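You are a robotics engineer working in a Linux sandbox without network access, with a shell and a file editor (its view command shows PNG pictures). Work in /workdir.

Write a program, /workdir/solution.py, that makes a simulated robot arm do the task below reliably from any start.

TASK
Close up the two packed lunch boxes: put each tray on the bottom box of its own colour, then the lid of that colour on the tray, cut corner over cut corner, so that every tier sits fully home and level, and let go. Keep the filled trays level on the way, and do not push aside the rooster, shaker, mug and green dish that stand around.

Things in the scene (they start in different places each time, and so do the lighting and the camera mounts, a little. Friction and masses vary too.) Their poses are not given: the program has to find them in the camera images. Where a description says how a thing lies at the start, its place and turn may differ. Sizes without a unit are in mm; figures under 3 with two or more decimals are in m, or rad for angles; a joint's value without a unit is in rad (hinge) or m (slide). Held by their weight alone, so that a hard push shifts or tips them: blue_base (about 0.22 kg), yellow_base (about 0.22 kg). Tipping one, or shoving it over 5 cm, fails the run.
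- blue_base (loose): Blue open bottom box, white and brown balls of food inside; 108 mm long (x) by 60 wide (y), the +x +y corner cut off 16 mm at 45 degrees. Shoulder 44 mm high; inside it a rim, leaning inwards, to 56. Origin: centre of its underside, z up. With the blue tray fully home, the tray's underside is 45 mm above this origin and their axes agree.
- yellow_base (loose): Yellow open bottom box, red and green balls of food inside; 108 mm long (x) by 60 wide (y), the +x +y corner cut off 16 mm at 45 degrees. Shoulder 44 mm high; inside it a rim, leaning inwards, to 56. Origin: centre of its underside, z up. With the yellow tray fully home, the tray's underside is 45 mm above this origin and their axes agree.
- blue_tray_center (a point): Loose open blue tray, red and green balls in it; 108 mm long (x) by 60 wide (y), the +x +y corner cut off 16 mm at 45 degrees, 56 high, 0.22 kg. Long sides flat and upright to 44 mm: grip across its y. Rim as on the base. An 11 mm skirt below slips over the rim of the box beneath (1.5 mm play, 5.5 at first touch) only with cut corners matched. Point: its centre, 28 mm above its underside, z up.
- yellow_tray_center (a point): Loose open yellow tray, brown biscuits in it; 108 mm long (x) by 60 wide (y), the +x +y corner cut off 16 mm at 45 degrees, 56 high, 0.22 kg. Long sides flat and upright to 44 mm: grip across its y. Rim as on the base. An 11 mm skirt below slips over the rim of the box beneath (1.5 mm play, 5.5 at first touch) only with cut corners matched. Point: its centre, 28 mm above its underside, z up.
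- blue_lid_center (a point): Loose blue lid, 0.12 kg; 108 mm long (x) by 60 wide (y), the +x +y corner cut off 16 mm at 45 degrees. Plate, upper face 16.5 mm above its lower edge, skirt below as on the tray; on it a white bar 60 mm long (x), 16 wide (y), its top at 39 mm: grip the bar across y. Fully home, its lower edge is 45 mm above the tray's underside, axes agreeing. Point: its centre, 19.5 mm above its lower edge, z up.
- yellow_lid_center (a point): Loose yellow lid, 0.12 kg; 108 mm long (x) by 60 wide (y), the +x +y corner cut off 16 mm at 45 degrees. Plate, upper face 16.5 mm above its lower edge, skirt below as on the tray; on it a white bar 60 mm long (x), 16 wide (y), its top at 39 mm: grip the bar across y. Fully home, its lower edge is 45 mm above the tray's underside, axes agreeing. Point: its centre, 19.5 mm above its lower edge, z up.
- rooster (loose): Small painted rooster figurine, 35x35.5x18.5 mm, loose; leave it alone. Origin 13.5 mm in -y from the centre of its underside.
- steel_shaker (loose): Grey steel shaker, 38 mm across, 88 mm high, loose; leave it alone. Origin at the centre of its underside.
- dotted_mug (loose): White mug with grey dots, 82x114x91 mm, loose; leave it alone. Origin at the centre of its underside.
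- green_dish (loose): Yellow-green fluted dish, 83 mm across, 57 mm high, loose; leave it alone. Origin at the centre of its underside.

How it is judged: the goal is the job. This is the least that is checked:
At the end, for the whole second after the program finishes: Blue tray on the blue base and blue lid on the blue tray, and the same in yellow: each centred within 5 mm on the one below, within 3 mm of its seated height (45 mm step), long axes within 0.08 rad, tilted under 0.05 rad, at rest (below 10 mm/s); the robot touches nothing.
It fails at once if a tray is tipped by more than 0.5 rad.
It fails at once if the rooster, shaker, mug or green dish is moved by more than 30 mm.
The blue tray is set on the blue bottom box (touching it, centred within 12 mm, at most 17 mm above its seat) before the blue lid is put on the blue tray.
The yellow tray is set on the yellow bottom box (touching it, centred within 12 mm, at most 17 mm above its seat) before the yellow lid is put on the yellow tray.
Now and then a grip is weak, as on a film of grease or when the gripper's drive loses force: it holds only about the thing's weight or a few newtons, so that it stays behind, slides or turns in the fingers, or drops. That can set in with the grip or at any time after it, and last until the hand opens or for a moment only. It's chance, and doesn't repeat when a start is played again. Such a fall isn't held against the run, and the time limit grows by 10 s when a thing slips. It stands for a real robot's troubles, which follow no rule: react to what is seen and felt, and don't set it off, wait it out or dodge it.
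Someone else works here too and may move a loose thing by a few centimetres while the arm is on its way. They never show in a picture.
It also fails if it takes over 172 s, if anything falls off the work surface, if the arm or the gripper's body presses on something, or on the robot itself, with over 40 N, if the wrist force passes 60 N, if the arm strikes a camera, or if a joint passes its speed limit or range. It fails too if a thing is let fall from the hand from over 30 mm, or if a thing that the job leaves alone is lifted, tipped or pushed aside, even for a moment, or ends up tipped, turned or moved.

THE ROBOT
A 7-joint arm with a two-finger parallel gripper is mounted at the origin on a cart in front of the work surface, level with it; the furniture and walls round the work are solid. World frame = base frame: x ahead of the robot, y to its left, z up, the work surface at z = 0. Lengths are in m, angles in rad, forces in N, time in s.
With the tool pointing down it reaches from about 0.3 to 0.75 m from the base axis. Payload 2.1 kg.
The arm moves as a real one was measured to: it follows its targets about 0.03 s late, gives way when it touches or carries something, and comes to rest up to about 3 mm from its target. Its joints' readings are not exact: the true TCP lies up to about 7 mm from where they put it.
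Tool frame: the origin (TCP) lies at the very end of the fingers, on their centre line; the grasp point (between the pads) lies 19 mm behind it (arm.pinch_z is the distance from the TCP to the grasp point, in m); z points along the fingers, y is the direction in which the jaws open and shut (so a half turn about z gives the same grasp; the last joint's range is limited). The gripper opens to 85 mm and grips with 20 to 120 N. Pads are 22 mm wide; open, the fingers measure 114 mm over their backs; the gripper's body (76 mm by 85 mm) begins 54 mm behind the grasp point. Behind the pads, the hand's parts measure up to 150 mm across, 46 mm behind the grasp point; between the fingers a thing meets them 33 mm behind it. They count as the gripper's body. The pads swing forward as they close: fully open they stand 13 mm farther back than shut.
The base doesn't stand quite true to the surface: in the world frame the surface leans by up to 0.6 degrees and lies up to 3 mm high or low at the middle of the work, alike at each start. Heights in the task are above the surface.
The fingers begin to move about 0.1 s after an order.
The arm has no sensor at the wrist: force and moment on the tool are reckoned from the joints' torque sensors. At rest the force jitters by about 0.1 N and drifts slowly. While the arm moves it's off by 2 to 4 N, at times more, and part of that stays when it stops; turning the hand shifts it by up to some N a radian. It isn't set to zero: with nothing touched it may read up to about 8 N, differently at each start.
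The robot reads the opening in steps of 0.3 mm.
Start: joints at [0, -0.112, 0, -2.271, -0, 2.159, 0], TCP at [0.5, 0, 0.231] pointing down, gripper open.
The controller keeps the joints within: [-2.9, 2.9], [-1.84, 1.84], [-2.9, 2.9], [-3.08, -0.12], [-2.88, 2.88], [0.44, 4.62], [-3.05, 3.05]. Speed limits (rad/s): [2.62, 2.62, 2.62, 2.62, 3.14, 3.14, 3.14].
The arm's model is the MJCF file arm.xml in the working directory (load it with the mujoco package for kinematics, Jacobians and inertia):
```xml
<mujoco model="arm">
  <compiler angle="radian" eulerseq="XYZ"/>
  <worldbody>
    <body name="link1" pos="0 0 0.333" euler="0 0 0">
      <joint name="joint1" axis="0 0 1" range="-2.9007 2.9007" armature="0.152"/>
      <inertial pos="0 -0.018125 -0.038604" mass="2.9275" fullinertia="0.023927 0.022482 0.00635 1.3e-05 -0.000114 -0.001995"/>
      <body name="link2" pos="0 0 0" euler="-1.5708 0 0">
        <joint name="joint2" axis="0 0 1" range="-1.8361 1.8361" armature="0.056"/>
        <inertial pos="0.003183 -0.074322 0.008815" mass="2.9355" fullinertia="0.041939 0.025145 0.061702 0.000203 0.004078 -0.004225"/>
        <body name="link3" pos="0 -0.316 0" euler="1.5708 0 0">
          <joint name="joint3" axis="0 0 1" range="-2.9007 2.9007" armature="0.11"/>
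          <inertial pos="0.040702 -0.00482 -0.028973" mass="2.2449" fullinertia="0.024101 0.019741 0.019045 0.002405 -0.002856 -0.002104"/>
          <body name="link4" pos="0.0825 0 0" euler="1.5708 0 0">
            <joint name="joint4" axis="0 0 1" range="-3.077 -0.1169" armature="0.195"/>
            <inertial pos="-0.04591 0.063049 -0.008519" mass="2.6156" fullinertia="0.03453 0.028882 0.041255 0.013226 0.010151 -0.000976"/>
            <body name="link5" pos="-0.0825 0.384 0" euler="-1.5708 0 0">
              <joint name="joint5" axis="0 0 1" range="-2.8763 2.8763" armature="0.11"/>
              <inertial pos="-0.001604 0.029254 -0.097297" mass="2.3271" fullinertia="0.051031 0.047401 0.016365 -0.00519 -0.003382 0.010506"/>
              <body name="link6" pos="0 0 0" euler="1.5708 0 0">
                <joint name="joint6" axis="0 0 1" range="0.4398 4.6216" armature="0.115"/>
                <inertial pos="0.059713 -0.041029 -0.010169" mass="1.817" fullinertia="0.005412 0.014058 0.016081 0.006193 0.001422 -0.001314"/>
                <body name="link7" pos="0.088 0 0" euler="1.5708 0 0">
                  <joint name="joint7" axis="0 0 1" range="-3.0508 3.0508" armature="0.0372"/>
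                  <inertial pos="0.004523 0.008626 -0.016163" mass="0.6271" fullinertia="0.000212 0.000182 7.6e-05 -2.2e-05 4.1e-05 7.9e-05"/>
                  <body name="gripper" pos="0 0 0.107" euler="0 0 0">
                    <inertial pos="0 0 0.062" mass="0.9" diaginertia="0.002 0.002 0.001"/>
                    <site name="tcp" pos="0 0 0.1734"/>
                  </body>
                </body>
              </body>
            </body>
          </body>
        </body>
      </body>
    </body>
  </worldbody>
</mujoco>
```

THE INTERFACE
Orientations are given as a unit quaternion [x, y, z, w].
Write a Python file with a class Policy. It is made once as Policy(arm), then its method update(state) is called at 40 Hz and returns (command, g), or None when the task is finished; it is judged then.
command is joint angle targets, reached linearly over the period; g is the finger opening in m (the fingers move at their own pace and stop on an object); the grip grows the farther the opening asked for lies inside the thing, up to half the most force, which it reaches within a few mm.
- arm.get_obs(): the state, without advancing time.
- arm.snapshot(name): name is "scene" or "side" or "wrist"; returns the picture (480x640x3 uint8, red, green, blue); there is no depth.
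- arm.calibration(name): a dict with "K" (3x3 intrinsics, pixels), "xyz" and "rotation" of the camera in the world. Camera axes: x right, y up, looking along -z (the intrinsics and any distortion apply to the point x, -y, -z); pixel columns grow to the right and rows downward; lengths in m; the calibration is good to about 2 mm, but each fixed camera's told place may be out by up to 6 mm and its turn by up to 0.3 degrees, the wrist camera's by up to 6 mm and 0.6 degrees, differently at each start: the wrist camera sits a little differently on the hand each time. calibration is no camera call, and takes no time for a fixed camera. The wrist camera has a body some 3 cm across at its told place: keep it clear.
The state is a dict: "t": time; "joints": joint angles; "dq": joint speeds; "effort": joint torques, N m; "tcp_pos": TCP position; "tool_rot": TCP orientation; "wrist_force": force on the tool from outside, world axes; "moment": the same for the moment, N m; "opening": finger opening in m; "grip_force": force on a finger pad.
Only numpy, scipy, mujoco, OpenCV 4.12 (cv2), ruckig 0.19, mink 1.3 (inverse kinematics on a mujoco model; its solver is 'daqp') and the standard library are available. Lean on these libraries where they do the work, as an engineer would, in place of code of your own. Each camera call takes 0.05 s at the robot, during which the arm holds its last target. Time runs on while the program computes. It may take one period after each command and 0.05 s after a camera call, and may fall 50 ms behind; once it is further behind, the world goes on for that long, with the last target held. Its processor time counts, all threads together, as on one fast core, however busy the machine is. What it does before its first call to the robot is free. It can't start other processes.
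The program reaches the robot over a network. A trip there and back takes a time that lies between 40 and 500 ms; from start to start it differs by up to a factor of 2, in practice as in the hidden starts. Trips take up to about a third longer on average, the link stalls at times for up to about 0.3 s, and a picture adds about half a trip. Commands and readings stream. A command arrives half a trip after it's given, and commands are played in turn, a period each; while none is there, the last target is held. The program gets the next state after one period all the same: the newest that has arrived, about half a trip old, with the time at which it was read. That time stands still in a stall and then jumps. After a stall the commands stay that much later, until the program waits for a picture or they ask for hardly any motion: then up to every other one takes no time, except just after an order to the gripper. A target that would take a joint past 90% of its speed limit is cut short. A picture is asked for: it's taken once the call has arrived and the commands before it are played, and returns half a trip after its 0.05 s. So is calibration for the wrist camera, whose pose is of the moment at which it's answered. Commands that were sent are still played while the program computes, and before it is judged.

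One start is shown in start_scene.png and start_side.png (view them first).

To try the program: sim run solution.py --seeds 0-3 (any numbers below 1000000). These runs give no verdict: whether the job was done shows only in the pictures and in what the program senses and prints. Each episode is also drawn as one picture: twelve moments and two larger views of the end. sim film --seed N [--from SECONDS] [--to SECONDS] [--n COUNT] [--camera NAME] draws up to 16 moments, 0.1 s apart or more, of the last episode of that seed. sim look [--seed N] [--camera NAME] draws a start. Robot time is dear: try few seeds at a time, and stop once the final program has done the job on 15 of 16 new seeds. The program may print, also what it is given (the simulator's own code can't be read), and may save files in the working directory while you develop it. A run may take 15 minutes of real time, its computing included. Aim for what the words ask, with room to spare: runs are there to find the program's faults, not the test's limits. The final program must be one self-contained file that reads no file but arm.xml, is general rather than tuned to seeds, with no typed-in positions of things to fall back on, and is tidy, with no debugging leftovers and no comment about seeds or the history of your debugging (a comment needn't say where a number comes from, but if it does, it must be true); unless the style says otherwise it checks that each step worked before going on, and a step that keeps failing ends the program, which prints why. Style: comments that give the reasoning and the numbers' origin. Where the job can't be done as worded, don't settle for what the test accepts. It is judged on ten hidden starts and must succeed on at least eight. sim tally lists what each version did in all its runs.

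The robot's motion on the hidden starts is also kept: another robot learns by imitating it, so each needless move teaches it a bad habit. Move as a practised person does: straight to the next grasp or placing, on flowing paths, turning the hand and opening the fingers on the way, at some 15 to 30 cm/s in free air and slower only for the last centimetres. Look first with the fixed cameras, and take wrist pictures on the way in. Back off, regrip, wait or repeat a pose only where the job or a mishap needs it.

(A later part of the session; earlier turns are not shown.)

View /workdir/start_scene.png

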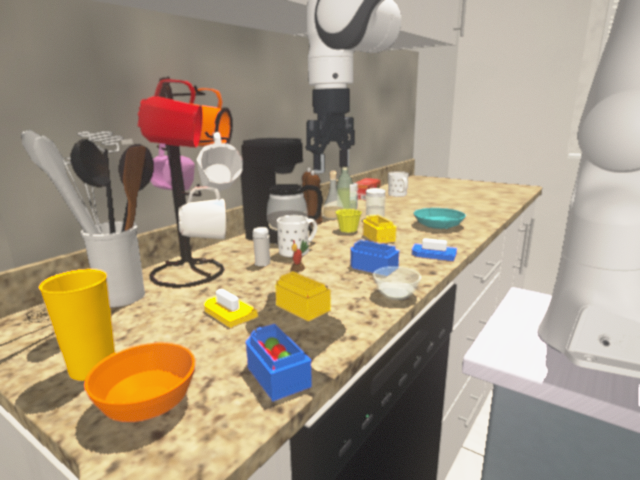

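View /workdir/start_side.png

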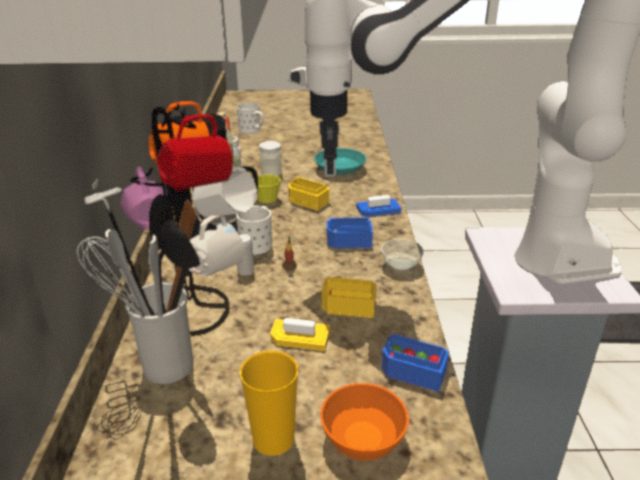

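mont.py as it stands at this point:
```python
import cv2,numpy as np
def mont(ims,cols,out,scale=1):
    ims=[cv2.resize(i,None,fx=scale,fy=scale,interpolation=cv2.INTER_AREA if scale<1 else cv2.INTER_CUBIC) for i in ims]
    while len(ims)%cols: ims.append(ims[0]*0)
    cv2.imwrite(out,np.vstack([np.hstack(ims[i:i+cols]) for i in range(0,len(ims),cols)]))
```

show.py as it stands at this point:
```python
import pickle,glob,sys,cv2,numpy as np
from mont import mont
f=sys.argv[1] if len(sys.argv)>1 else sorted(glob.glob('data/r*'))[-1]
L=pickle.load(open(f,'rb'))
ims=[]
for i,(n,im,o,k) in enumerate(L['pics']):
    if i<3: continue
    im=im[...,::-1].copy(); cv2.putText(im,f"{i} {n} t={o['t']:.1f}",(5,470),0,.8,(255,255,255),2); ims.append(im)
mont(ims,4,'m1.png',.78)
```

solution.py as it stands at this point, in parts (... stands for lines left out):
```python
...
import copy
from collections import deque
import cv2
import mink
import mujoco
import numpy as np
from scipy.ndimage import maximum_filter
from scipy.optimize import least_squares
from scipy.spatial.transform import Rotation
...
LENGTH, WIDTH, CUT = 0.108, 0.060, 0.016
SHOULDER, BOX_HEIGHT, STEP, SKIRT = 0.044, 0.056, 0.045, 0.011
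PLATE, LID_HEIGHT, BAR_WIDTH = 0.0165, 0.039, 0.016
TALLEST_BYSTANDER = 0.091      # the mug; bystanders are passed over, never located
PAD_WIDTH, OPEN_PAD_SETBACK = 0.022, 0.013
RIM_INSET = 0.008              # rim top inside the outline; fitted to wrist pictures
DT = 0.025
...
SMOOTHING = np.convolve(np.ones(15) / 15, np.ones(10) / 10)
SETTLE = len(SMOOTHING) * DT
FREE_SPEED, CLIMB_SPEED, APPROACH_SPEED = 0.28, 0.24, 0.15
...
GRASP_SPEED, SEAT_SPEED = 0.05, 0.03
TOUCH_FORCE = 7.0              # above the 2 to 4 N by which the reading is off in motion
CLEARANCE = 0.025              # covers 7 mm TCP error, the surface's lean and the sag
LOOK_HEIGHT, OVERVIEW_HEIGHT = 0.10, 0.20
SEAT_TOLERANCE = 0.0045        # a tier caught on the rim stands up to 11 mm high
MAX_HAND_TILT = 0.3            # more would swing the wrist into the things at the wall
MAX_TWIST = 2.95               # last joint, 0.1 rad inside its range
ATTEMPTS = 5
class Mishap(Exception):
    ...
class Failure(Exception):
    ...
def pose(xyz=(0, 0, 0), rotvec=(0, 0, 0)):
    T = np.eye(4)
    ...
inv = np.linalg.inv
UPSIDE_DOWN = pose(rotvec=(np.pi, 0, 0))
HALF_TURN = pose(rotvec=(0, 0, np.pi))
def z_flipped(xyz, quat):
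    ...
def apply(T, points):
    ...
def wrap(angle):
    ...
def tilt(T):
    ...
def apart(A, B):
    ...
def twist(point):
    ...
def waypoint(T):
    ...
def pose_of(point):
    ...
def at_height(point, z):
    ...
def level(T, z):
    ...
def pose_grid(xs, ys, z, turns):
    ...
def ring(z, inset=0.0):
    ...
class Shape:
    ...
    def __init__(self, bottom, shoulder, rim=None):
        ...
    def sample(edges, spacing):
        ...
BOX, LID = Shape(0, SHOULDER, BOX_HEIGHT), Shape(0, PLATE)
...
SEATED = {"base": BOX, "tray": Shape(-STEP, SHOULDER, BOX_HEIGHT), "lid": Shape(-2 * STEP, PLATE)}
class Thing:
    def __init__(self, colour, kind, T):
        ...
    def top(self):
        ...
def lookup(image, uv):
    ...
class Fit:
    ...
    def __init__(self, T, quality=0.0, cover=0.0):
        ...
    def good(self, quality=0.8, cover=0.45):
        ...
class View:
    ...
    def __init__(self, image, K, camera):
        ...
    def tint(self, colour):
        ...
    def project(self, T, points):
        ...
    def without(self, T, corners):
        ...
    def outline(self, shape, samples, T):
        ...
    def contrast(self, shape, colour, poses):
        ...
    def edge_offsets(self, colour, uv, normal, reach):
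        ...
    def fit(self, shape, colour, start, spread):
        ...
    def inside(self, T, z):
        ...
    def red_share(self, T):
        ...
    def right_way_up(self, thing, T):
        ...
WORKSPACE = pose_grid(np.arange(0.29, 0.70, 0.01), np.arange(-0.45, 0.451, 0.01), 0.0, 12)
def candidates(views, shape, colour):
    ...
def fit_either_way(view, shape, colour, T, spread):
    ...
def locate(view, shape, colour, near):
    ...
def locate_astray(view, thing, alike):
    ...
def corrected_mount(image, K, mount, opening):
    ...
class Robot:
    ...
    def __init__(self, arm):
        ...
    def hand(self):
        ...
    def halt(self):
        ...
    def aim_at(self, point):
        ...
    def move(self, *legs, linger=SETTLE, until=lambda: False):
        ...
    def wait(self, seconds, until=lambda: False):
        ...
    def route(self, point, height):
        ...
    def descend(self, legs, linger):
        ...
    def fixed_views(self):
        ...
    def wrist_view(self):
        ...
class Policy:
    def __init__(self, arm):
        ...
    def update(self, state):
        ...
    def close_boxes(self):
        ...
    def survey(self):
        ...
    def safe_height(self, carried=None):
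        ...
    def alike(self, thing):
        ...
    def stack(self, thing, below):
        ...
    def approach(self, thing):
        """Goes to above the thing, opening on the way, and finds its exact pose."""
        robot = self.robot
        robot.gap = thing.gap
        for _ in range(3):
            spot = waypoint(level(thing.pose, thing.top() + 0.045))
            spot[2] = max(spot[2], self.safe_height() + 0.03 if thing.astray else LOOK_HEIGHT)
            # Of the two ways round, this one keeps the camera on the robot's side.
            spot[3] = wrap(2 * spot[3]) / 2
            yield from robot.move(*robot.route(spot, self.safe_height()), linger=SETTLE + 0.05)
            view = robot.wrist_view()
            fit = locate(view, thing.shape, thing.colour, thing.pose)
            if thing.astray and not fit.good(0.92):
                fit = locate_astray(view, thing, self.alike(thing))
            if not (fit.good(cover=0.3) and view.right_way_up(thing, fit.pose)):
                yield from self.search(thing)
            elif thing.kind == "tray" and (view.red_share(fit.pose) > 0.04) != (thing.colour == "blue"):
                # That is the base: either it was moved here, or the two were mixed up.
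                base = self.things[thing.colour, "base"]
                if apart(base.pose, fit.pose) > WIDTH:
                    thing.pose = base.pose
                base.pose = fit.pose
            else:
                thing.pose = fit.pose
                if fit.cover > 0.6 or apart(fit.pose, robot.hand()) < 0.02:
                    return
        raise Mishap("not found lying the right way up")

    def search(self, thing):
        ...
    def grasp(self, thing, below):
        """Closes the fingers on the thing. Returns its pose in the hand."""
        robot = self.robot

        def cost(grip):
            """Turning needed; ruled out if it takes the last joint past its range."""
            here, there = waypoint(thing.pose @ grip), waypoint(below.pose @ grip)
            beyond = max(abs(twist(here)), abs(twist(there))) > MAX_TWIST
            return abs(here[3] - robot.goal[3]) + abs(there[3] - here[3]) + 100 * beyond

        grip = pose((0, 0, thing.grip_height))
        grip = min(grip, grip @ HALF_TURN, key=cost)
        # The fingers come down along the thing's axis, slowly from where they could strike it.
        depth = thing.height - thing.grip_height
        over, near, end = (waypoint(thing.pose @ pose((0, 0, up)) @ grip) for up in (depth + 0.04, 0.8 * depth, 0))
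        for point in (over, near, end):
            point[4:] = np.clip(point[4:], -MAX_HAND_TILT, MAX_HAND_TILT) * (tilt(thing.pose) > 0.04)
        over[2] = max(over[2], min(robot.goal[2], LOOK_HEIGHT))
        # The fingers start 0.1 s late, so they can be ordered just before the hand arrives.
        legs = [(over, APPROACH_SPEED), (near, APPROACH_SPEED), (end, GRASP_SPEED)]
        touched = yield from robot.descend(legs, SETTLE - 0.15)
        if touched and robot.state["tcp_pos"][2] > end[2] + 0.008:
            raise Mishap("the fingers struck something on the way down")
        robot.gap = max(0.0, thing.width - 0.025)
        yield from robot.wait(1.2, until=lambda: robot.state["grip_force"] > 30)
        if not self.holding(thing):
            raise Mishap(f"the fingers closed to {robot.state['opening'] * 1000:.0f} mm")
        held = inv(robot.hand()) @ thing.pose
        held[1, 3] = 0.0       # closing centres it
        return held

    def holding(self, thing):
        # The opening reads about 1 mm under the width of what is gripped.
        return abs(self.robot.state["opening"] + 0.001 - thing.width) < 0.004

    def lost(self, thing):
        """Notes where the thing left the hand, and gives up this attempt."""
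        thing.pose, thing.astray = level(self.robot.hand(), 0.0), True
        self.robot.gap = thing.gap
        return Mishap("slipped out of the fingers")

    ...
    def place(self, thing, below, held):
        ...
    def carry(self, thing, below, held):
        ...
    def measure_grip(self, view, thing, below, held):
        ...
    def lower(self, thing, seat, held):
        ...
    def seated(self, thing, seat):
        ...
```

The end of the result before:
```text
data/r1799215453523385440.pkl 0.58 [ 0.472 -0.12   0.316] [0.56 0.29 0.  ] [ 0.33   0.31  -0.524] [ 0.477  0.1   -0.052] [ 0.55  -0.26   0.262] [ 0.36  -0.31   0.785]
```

```bash
cd /workdir; python - <<'E'
s=open('solution.py').read()
s=s.replace("""            raise Mishap(f"the fingers closed to {robot.state['opening'] * 1000:.0f} mm")
""","""            opening = robot.state["opening"]
            yield from self.let_go(thing)
            raise Mishap(f"the fingers closed to {opening * 1000:.0f} mm")
""").replace("""        robot.gap = thing.gap
        yield from robot.wait(1.0, until=lambda: robot.state["opening"] > thing.width + 0.003)
        thing.pose = seat
""","""        yield from self.let_go(thing)
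        thing.pose = seat
""").replace("""    def lost(self, thing):""","""    def let_go(self, thing):
        robot = self.robot
        robot.gap = thing.gap
        yield from robot.wait(1.0, until=lambda: robot.state["opening"] > thing.width + 0.003)

    def lost(self, thing):""")
open('solution.py','w').write(s)
E
cat solution.py wrap.py > dev.py; sim run dev.py --seeds 2-5
```

```text
seed 2: ran (41.15 s, 1.72 s of it while the program computed)
  peaks (forces smoothed over 0.04 s; joint_speed as a share of its limit): {'wrist_N': 3.77, 'joint_speed': 0.39}
  printed:
    data/r1799215929104530491.pkl
    [0.8]     corrected_mount [-0.0065 -0.0001 -0.0004]
    [0.8]     locate blue [482.6  49.7   0.8 -28.4  -0.1   0.2] q 1.00 0.98 moved 3
    [0.8]     locate yellow [492.7 -75.8   0.3 -31.7  -0.    0.2] q 1.00 1.00 moved 6
    [3.6]     locate yellow [413.8 246.   -0.7 -34.1  -0.    0. ] q 0.48 0.48 moved 28
    [9.0]     locate yellow [ 665.9 -335.3    2.5   14.7    0.     0. ] q 0.21 0.20 moved 16
    [12.4]     locate yellow [ 665.6 -335.     3.2   14.4   -0.     0. ] q 0.20 0.19 moved 16
    [14.3] yellow tray: not found lying the right way up
    [15.7]     locate yellow [ 657.  -329.6   18.3  309.4    0.1   -0.1] q 0.20 0.19 moved 10
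    [19.2]     locate yellow [ 666.1 -335.4    2.    13.9    0.     0. ] q 0.19 0.18 moved 17
    [22.5]     locate yellow [ 657.  -329.6   18.2  309.4    0.    -0.1] q 0.20 0.19 moved 10
    [24.4] yellow tray: not found lying the right way up
    [25.9]     locate yellow [ 664.6 -334.8    2.9   13.7   -0.     0. ] q 0.18 0.17 moved 16
    [31.1]     locate yellow [493.8 -78.5   1.3 -31.3  -0.2  -0. ] q 1.00 1.00 moved 68
    [32.2]     locate yellow [493.9 -78.5   1.5 -31.4  -0.2  -0. ] q 1.00 1.00 moved 68
    [32.2] yellow tray: not found lying the right way up
    [33.2]     locate yellow [493.8 -78.5   1.4 -31.3  -0.2  -0. ] q 1.00 1.00 moved 68
    [34.3]     locate yellow [493.9 -78.5   1.4 -31.4  -0.2  -0. ] q 1.00 1.00 moved 68
    [35.4]     locate yellow [493.8 -78.5   1.3 -31.4  -0.2  -0. ] q 0.99 0.99 moved 68
    [35.4] yellow tray: not found lying the right way up
    [36.4]     locate yellow [493.9 -78.5   1.4 -31.4  -0.2  -0. ] q 0.99 0.99 moved 68
    [37.5]     locate yellow [493.9 -78.5   1.4 -31.4  -0.2  -0. ] q 1.00 1.00 moved 68
    [38.6]     locate yellow [493.7 -78.5   1.2 -31.4  -0.3  -0. ] q 1.00 1.00 moved 68
    [38.6] yellow tray: not found lying the right way up
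    [39.7] Stopped: the yellow tray is not home after 5 attempts.
seed 3: ran (23.55 s, 0.93 s of it while the program computed)
  peaks (forces smoothed over 0.04 s; joint_speed as a share of its limit): {'wrist_N': 21.6, 'joint_speed': 0.74}; upsets: ['blue_tray was moved 25 mm at 11.1 s']
  printed:
    data/r1799215928911346562.pkl
    [0.9]     corrected_mount [-0.0016  0.0005 -0.0045]
    [0.9]     locate blue [ 467.  -117.7    0.2    5.5   -0.4   -0.2] q 1.00 1.00 moved 4
    [0.9]     locate yellow [469.   52.   -0.4 -23.1  -0.   -0. ] q 1.00 0.99 moved 2
    [3.9]     locate yellow [ 496.2 -290.3    1.3  244.3    0.6    0.2] q 0.84 0.84 moved 10
    [10.0]     measure_grip [  1.2  -0.2 -12.5 314.1   1.2   0.3] was [   0.6    0.   -12.7 -313.9    0.6    0.2] q 0.06 0.05
    [10.0]     locate yellow [471.3  51.7   0.6 -23.1  -0.3   0.4] q 0.95 0.93 moved 2
    [11.9]     descend True meas-end [-0.2 -0.  12.4] [-1.8 -0.4  7.8]
    [12.9]     seated False [ 0.1  0.4  6.9 -0.4 -0.2  0.9] q 0.72 0.32
    [12.9] yellow tray: did not slip home, lining up again
    [14.6]     measure_grip [  1.2  -0.2 -12.4 314.1   1.4   0.5] was [  1.2  -0.2 -12.5 314.1   1.2   0.3] q 0.06 0.05
    [14.6]     locate yellow [471.3  53.1   0.5 -23.1  -0.1   0.4] q 0.96 0.88 moved 1
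    [16.6]     descend True meas-end [-0.2 -0.1 12.7] [-2.5 -0.9  9.2]
    [17.7]     seated False [ 0.1  0.1  6.  -0.7  0.4  0.1] q 0.73 0.32
    [17.7] yellow tray: did not slip home, lining up again
    [19.4]     measure_grip [  2.   -0.3 -12.3 314.1   3.6   0.6] was [  1.2  -0.2 -12.4 314.1   1.4   0.5] q 0.00 0.00
    [19.4]     locate yellow [471.3  53.3   0.6 -23.   -0.2   0.4] q 0.94 0.86 moved 0
    [21.2]     descend True meas-end [-0.3 -0.  12.7] [-0.4  0.5  7.3]
    [22.2]     seated False [-0.1 -0.2  6.9 -0.4 -0.8 -0.4] q 0.76 0.33
    [22.2] yellow tray: did not slip home, lining up again
    [22.2] Stopped: the yellow tray will not go onto the yellow base.
seed 4: stopped at 19.02 s: the force at the wrist passed 60 N (19.02 s, 0.75 s of it while the program computed)
  peaks (forces smoothed over 0.04 s; joint_speed as a share of its limit): {'wrist_N': 61.36, 'joint_speed': 0.36}
  printed:
    data/r1799215928911699043.pkl
    [0.9]     corrected_mount [-0.0011  0.0007  0.0029]
    [0.9]     locate blue [467.  138.8  -1.1 -28.   -0.2   0. ] q 1.00 1.00 moved 3
    [0.9]     locate yellow [446.1 -90.2   0.4 -22.6  -0.2   0.2] q 1.00 1.00 moved 4
    [3.8]     locate blue [ 535.5 -269.     1.8  -10.8   -0.4   -0.1] q 1.00 0.99 moved 5
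    [8.9]     measure_grip [  0.7  -0.1 -12.3   0.3  -1.3  -0.1] was [  0.5   0.  -12.6   0.2  -0.4  -0. ] q 1.00 0.46
    [8.9]     locate blue [467.6 139.5  -0.9 -28.1  -0.2   0.2] q 0.99 0.89 moved 1
    [10.8]     descend True meas-end [-0.6 -1.2  5.1] [-5.1  0.3 10.5]
    [11.5]     seated True [ 0.6 -0.2  0.5 -0.3  0.3  0.8] q 1.00 0.60
    [13.9]     locate yellow [579.3 430.   18.2 174.    0.1  -0.1] q 0.36 0.31 moved 31
seed 5: ran (61.95 s, 3.35 s of it while the program computed)
  peaks (forces smoothed over 0.04 s; joint_speed as a share of its limit): {'wrist_N': 10.24, 'joint_speed': 0.24}
  printed:
    data/r1799215929034937413.pkl
    [0.8]     corrected_mount [ 0.0024 -0.0008  0.0005]
    [0.8]     locate blue [507.4 -60.   -0.6 -15.7  -0.    0.1] q 0.99 0.99 moved 3
    [0.8]     locate yellow [448.8  81.9  -1.3 -32.2  -0.2   0.2] q 0.99 0.99 moved 2
    [3.5]     locate blue [ 495.1 -239.5    0.8   -5.1   -0.3    0. ] q 1.00 1.00 moved 5
    [7.2]     measure_grip [  1.1  -0.1 -12.5  -0.3  -1.1   0. ] was [  1.1   0.  -12.   -0.   -0.4   0.1] q 1.00 0.46
    [7.2]     locate blue [508.4 -60.5  -0.3 -14.9  -0.1   0.1] q 1.00 0.84 moved 1
    [9.1]     descend True meas-end [-0.6 -0.5  4.2] [-1.   0.4  7. ]
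    [9.8]     seated True [-0.4 -0.3  0.1 -0.2 -0.6  0.6] q 1.00 0.61
    [12.6]     locate yellow [385.8 333.2  -2.7  24.4  -0.   -0. ] q 0.47 0.46 moved 29
    [15.8]     locate yellow [386.1 333.6  -2.5  24.4  -0.1  -0. ] q 0.49 0.47 moved 29
    [19.0]     locate yellow [385.5 333.2  -2.7  24.5  -0.   -0. ] q 0.46 0.46 moved 29
    [20.8] yellow tray: not found lying the right way up
    [22.3]     locate yellow [385.3 333.1  -2.8  24.5  -0.   -0. ] q 0.46 0.46 moved 28
    [25.5]     locate yellow [385.7 333.2  -2.7  24.5  -0.   -0. ] q 0.46 0.46 moved 29
    [28.8]     locate yellow [385.8 333.3  -2.8  24.5  -0.1  -0. ] q 0.47 0.46 moved 29
    [30.6] yellow tray: not found lying the right way up
    [32.0]     locate yellow [385.5 333.2  -2.7  24.5  -0.1  -0. ] q 0.46 0.46 moved 29
    [35.2]     locate yellow [385.7 333.2  -2.8  24.6  -0.   -0. ] q 0.46 0.46 moved 29
    [38.5]     locate yellow [385.3 333.1  -2.6  24.5  -0.   -0. ] q 0.47 0.47 moved 28
    [40.3] yellow tray: not found lying the right way up
    [41.7]     locate yellow [386.2 333.3  -2.6  24.4  -0.1  -0. ] q 0.47 0.46 moved 29
    [45.0]     locate yellow [385.2 333.1  -2.7  24.6  -0.   -0. ] q 0.46 0.46 moved 28
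    [48.2]     locate yellow [385.8 333.3  -2.8  24.5  -0.   -0. ] q 0.48 0.47 moved 29
    [49.9] yellow tray: not found lying the right way up
    [51.3]     locate yellow [385.4 333.1  -2.6  24.5  -0.   -0. ] q 0.47 0.47 moved 29
    [54.7]     locate yellow [384.9 333.6  -1.1  24.6  -0.   -0. ] q 0.46 0.46 moved 28
    [58.0]     locate yellow [386.  333.3  -2.8  24.4  -0.1  -0. ] q 0.47 0.45 moved 29
    [59.7] yellow tray: not found lying the right way up
    [60.5] Stopped: the yellow tray is not home after 5 attempts.
seed 2 drawn, picture: /workdir/pics/film_7_2.png
seed 3 drawn, picture: /workdir/pics/film_7_3.png
seed 4 drawn, picture: /workdir/pics/film_7_4.png
seed 5 drawn, picture: /workdir/pics/film_7_5.png
4 run
```

```bash
cd /workdir; cat > show.py <<'E'
import pickle,glob,sys,cv2,numpy as np
from mont import mont
import solution as S
def load(key): return pickle.load(open([f for f in sorted(glob.glob('data/r*')) if key in f][-1],'rb'))
def pic(L,i,fits=True):
    n,im,o,k=L['pics'][i]; im=im[...,::-1].copy()
    F=[f for f in L.get('fits',[]) if f[0]==i]
    if F and fits and n=='wrist':
        seen=[]
        for f in sorted(F,key=lambda f:-f[4]-f[5]):
            if any(S.apart(f[2],T)<.05 for T in seen): continue
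            seen.append(f[2]); v=S.View(im[:1,:1],L['cal']['wrist']['K'],f[3])
            cv2.polylines(im,[cv2.convexHull(np.round(v.project(f[2],f[1])*16).astype(np.int32))],True,(255,0,255),1,cv2.LINE_AA,4)
    cv2.putText(im,f"{i} {n} t={o['t']:.1f}",(5,470),0,.8,(255,255,255),2); return im
if __name__=='__main__':
    ims=[]
    for a in sys.argv[1:]:
        key,_,idx=a.partition(':'); L=load(key)
        ims+=[pic(L,i) for i in (eval('['+idx+']') if idx else range(2,len(L['pics'])))]
    mont(ims,3 if len(ims)<=9 else 4,'m1.png',1 if len(ims)<=9 else .78)
E
python show.py 0491:3 6562:3,4 9043:6,7,8 7413:6,7,8
```

View /workdir/m1.png

```text
Traceback (most recent call last):
  File "/workdir/show.py", line 18, in <module>
    key,_,idx=a.partition(':'); L=load(key)
                                  ~~~~^^^^^
  File "/workdir/show.py", line 4, in load
    def load(key): return pickle.load(open([f for f in sorted(glob.glob('data/r*')) if key in f][-1],'rb'))
                                           ~~~~~~~~~~~~~~~~~~~~~~~~~~~~~~~~~~~~~~~~~~~~~~~~~~~~~^^^^
IndexError: list index out of range
```

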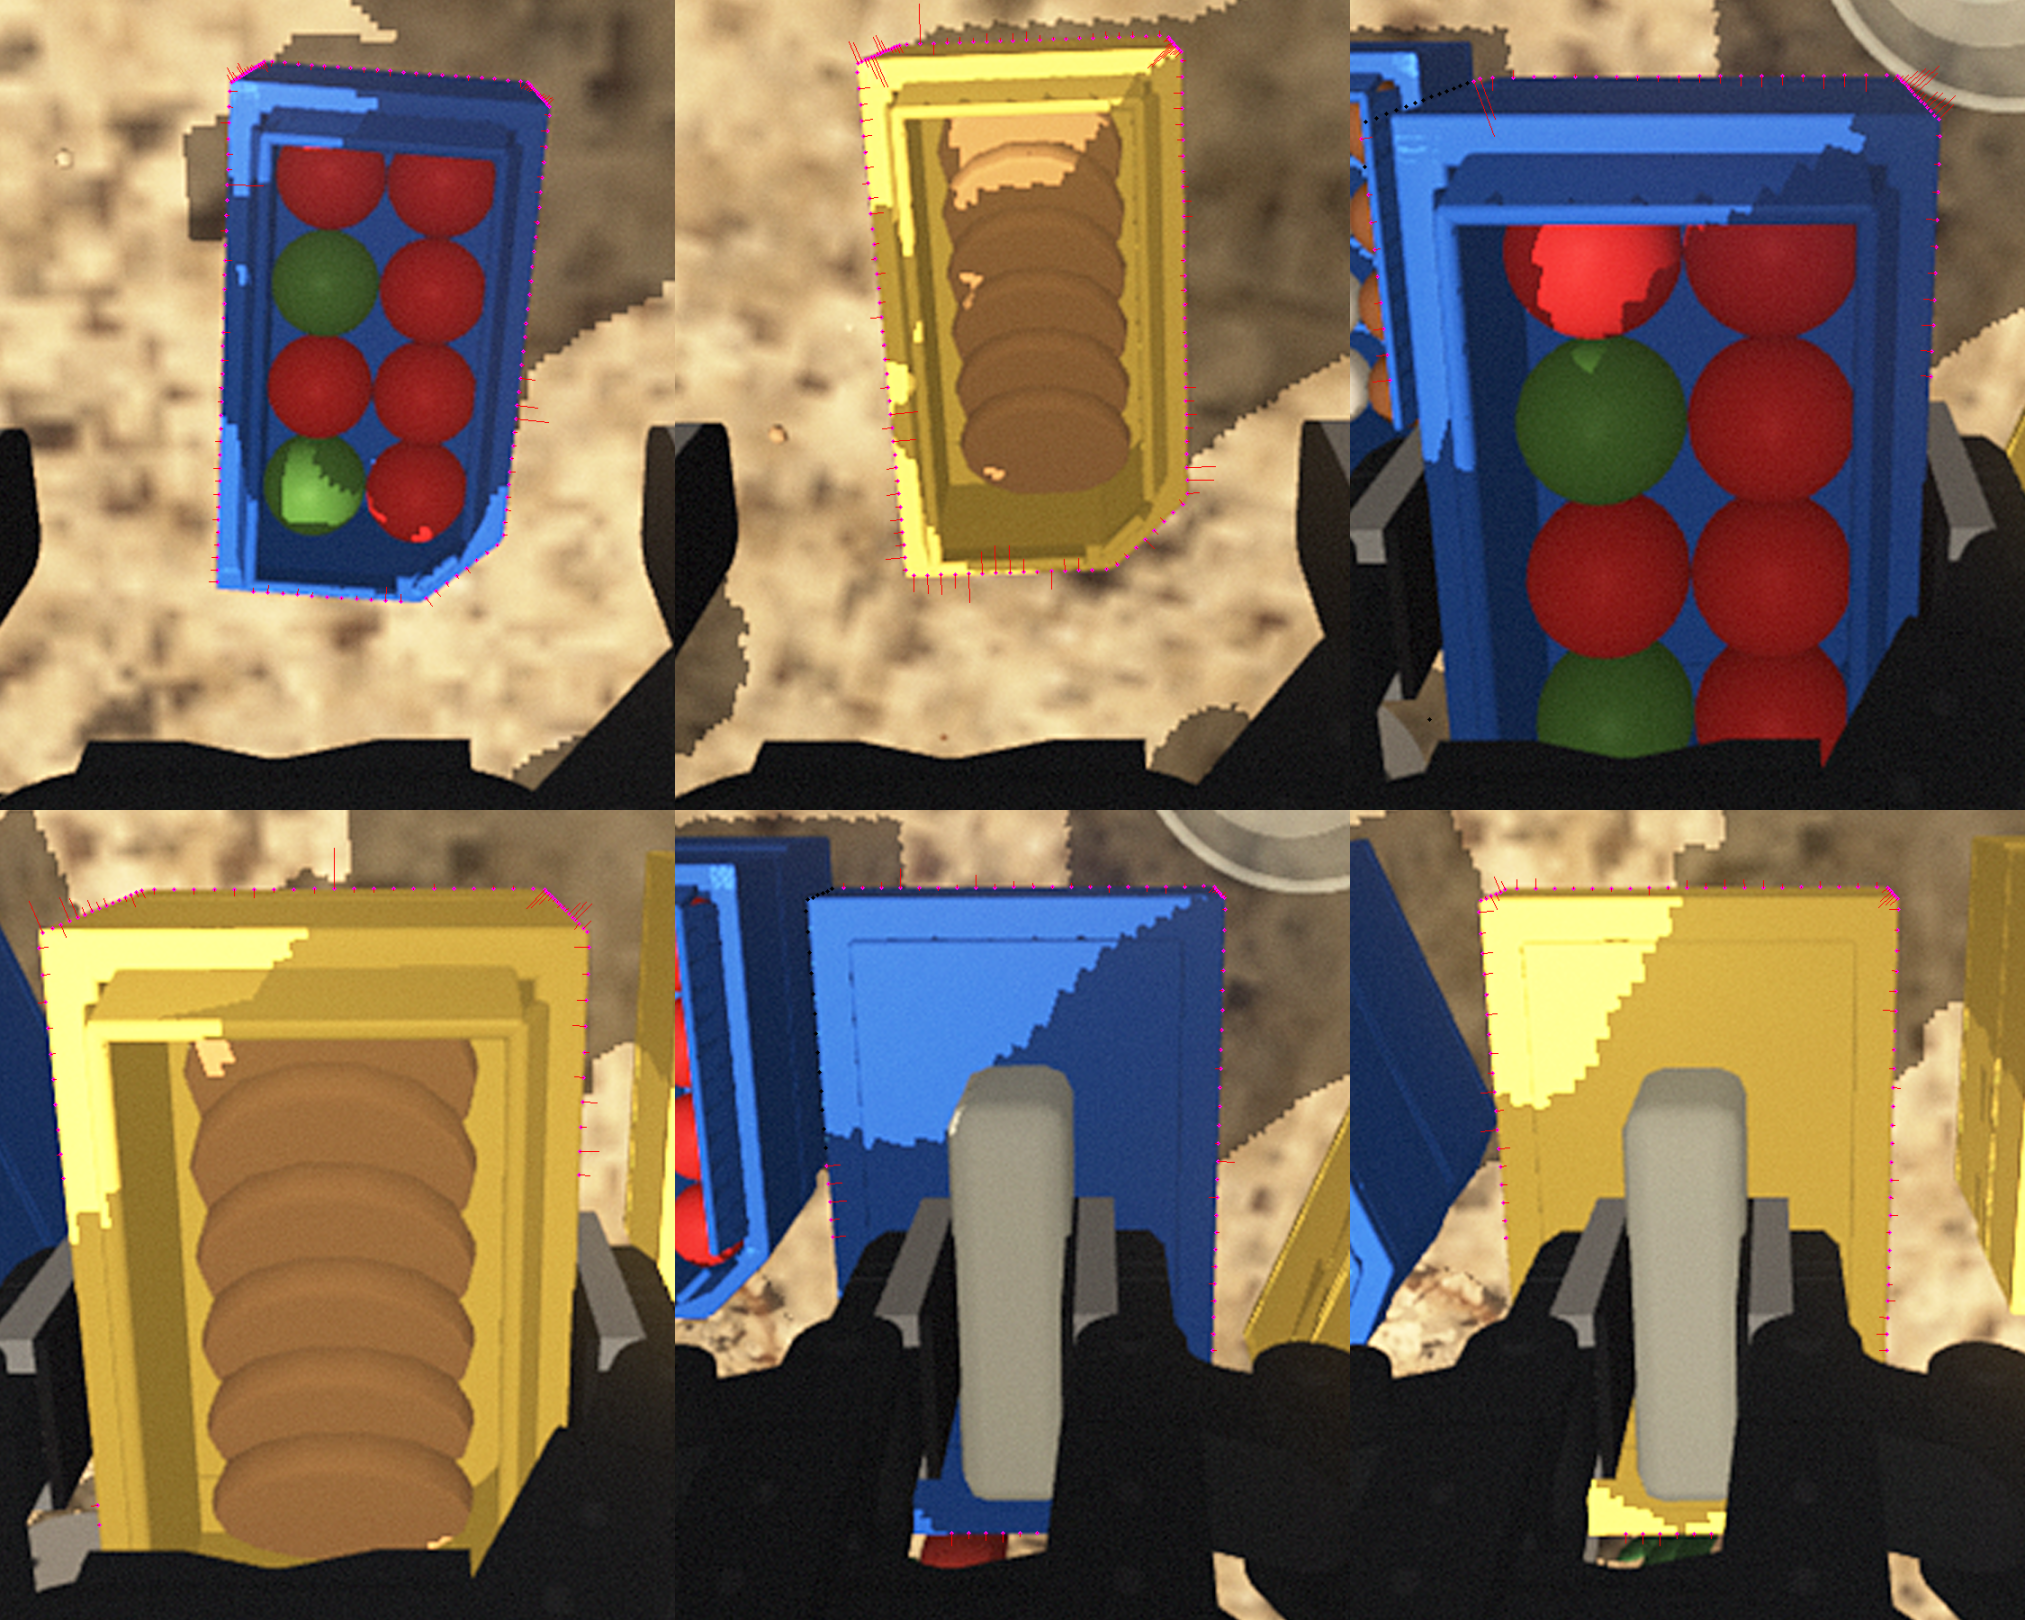

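```bash
cd /workdir; rm m1.png; python show.py 0491:3,7 6562:3,4 7413:6,7,8,9 0491:-1
```

View /workdir/m1.png

View /workdir/pics/film_7_4.png

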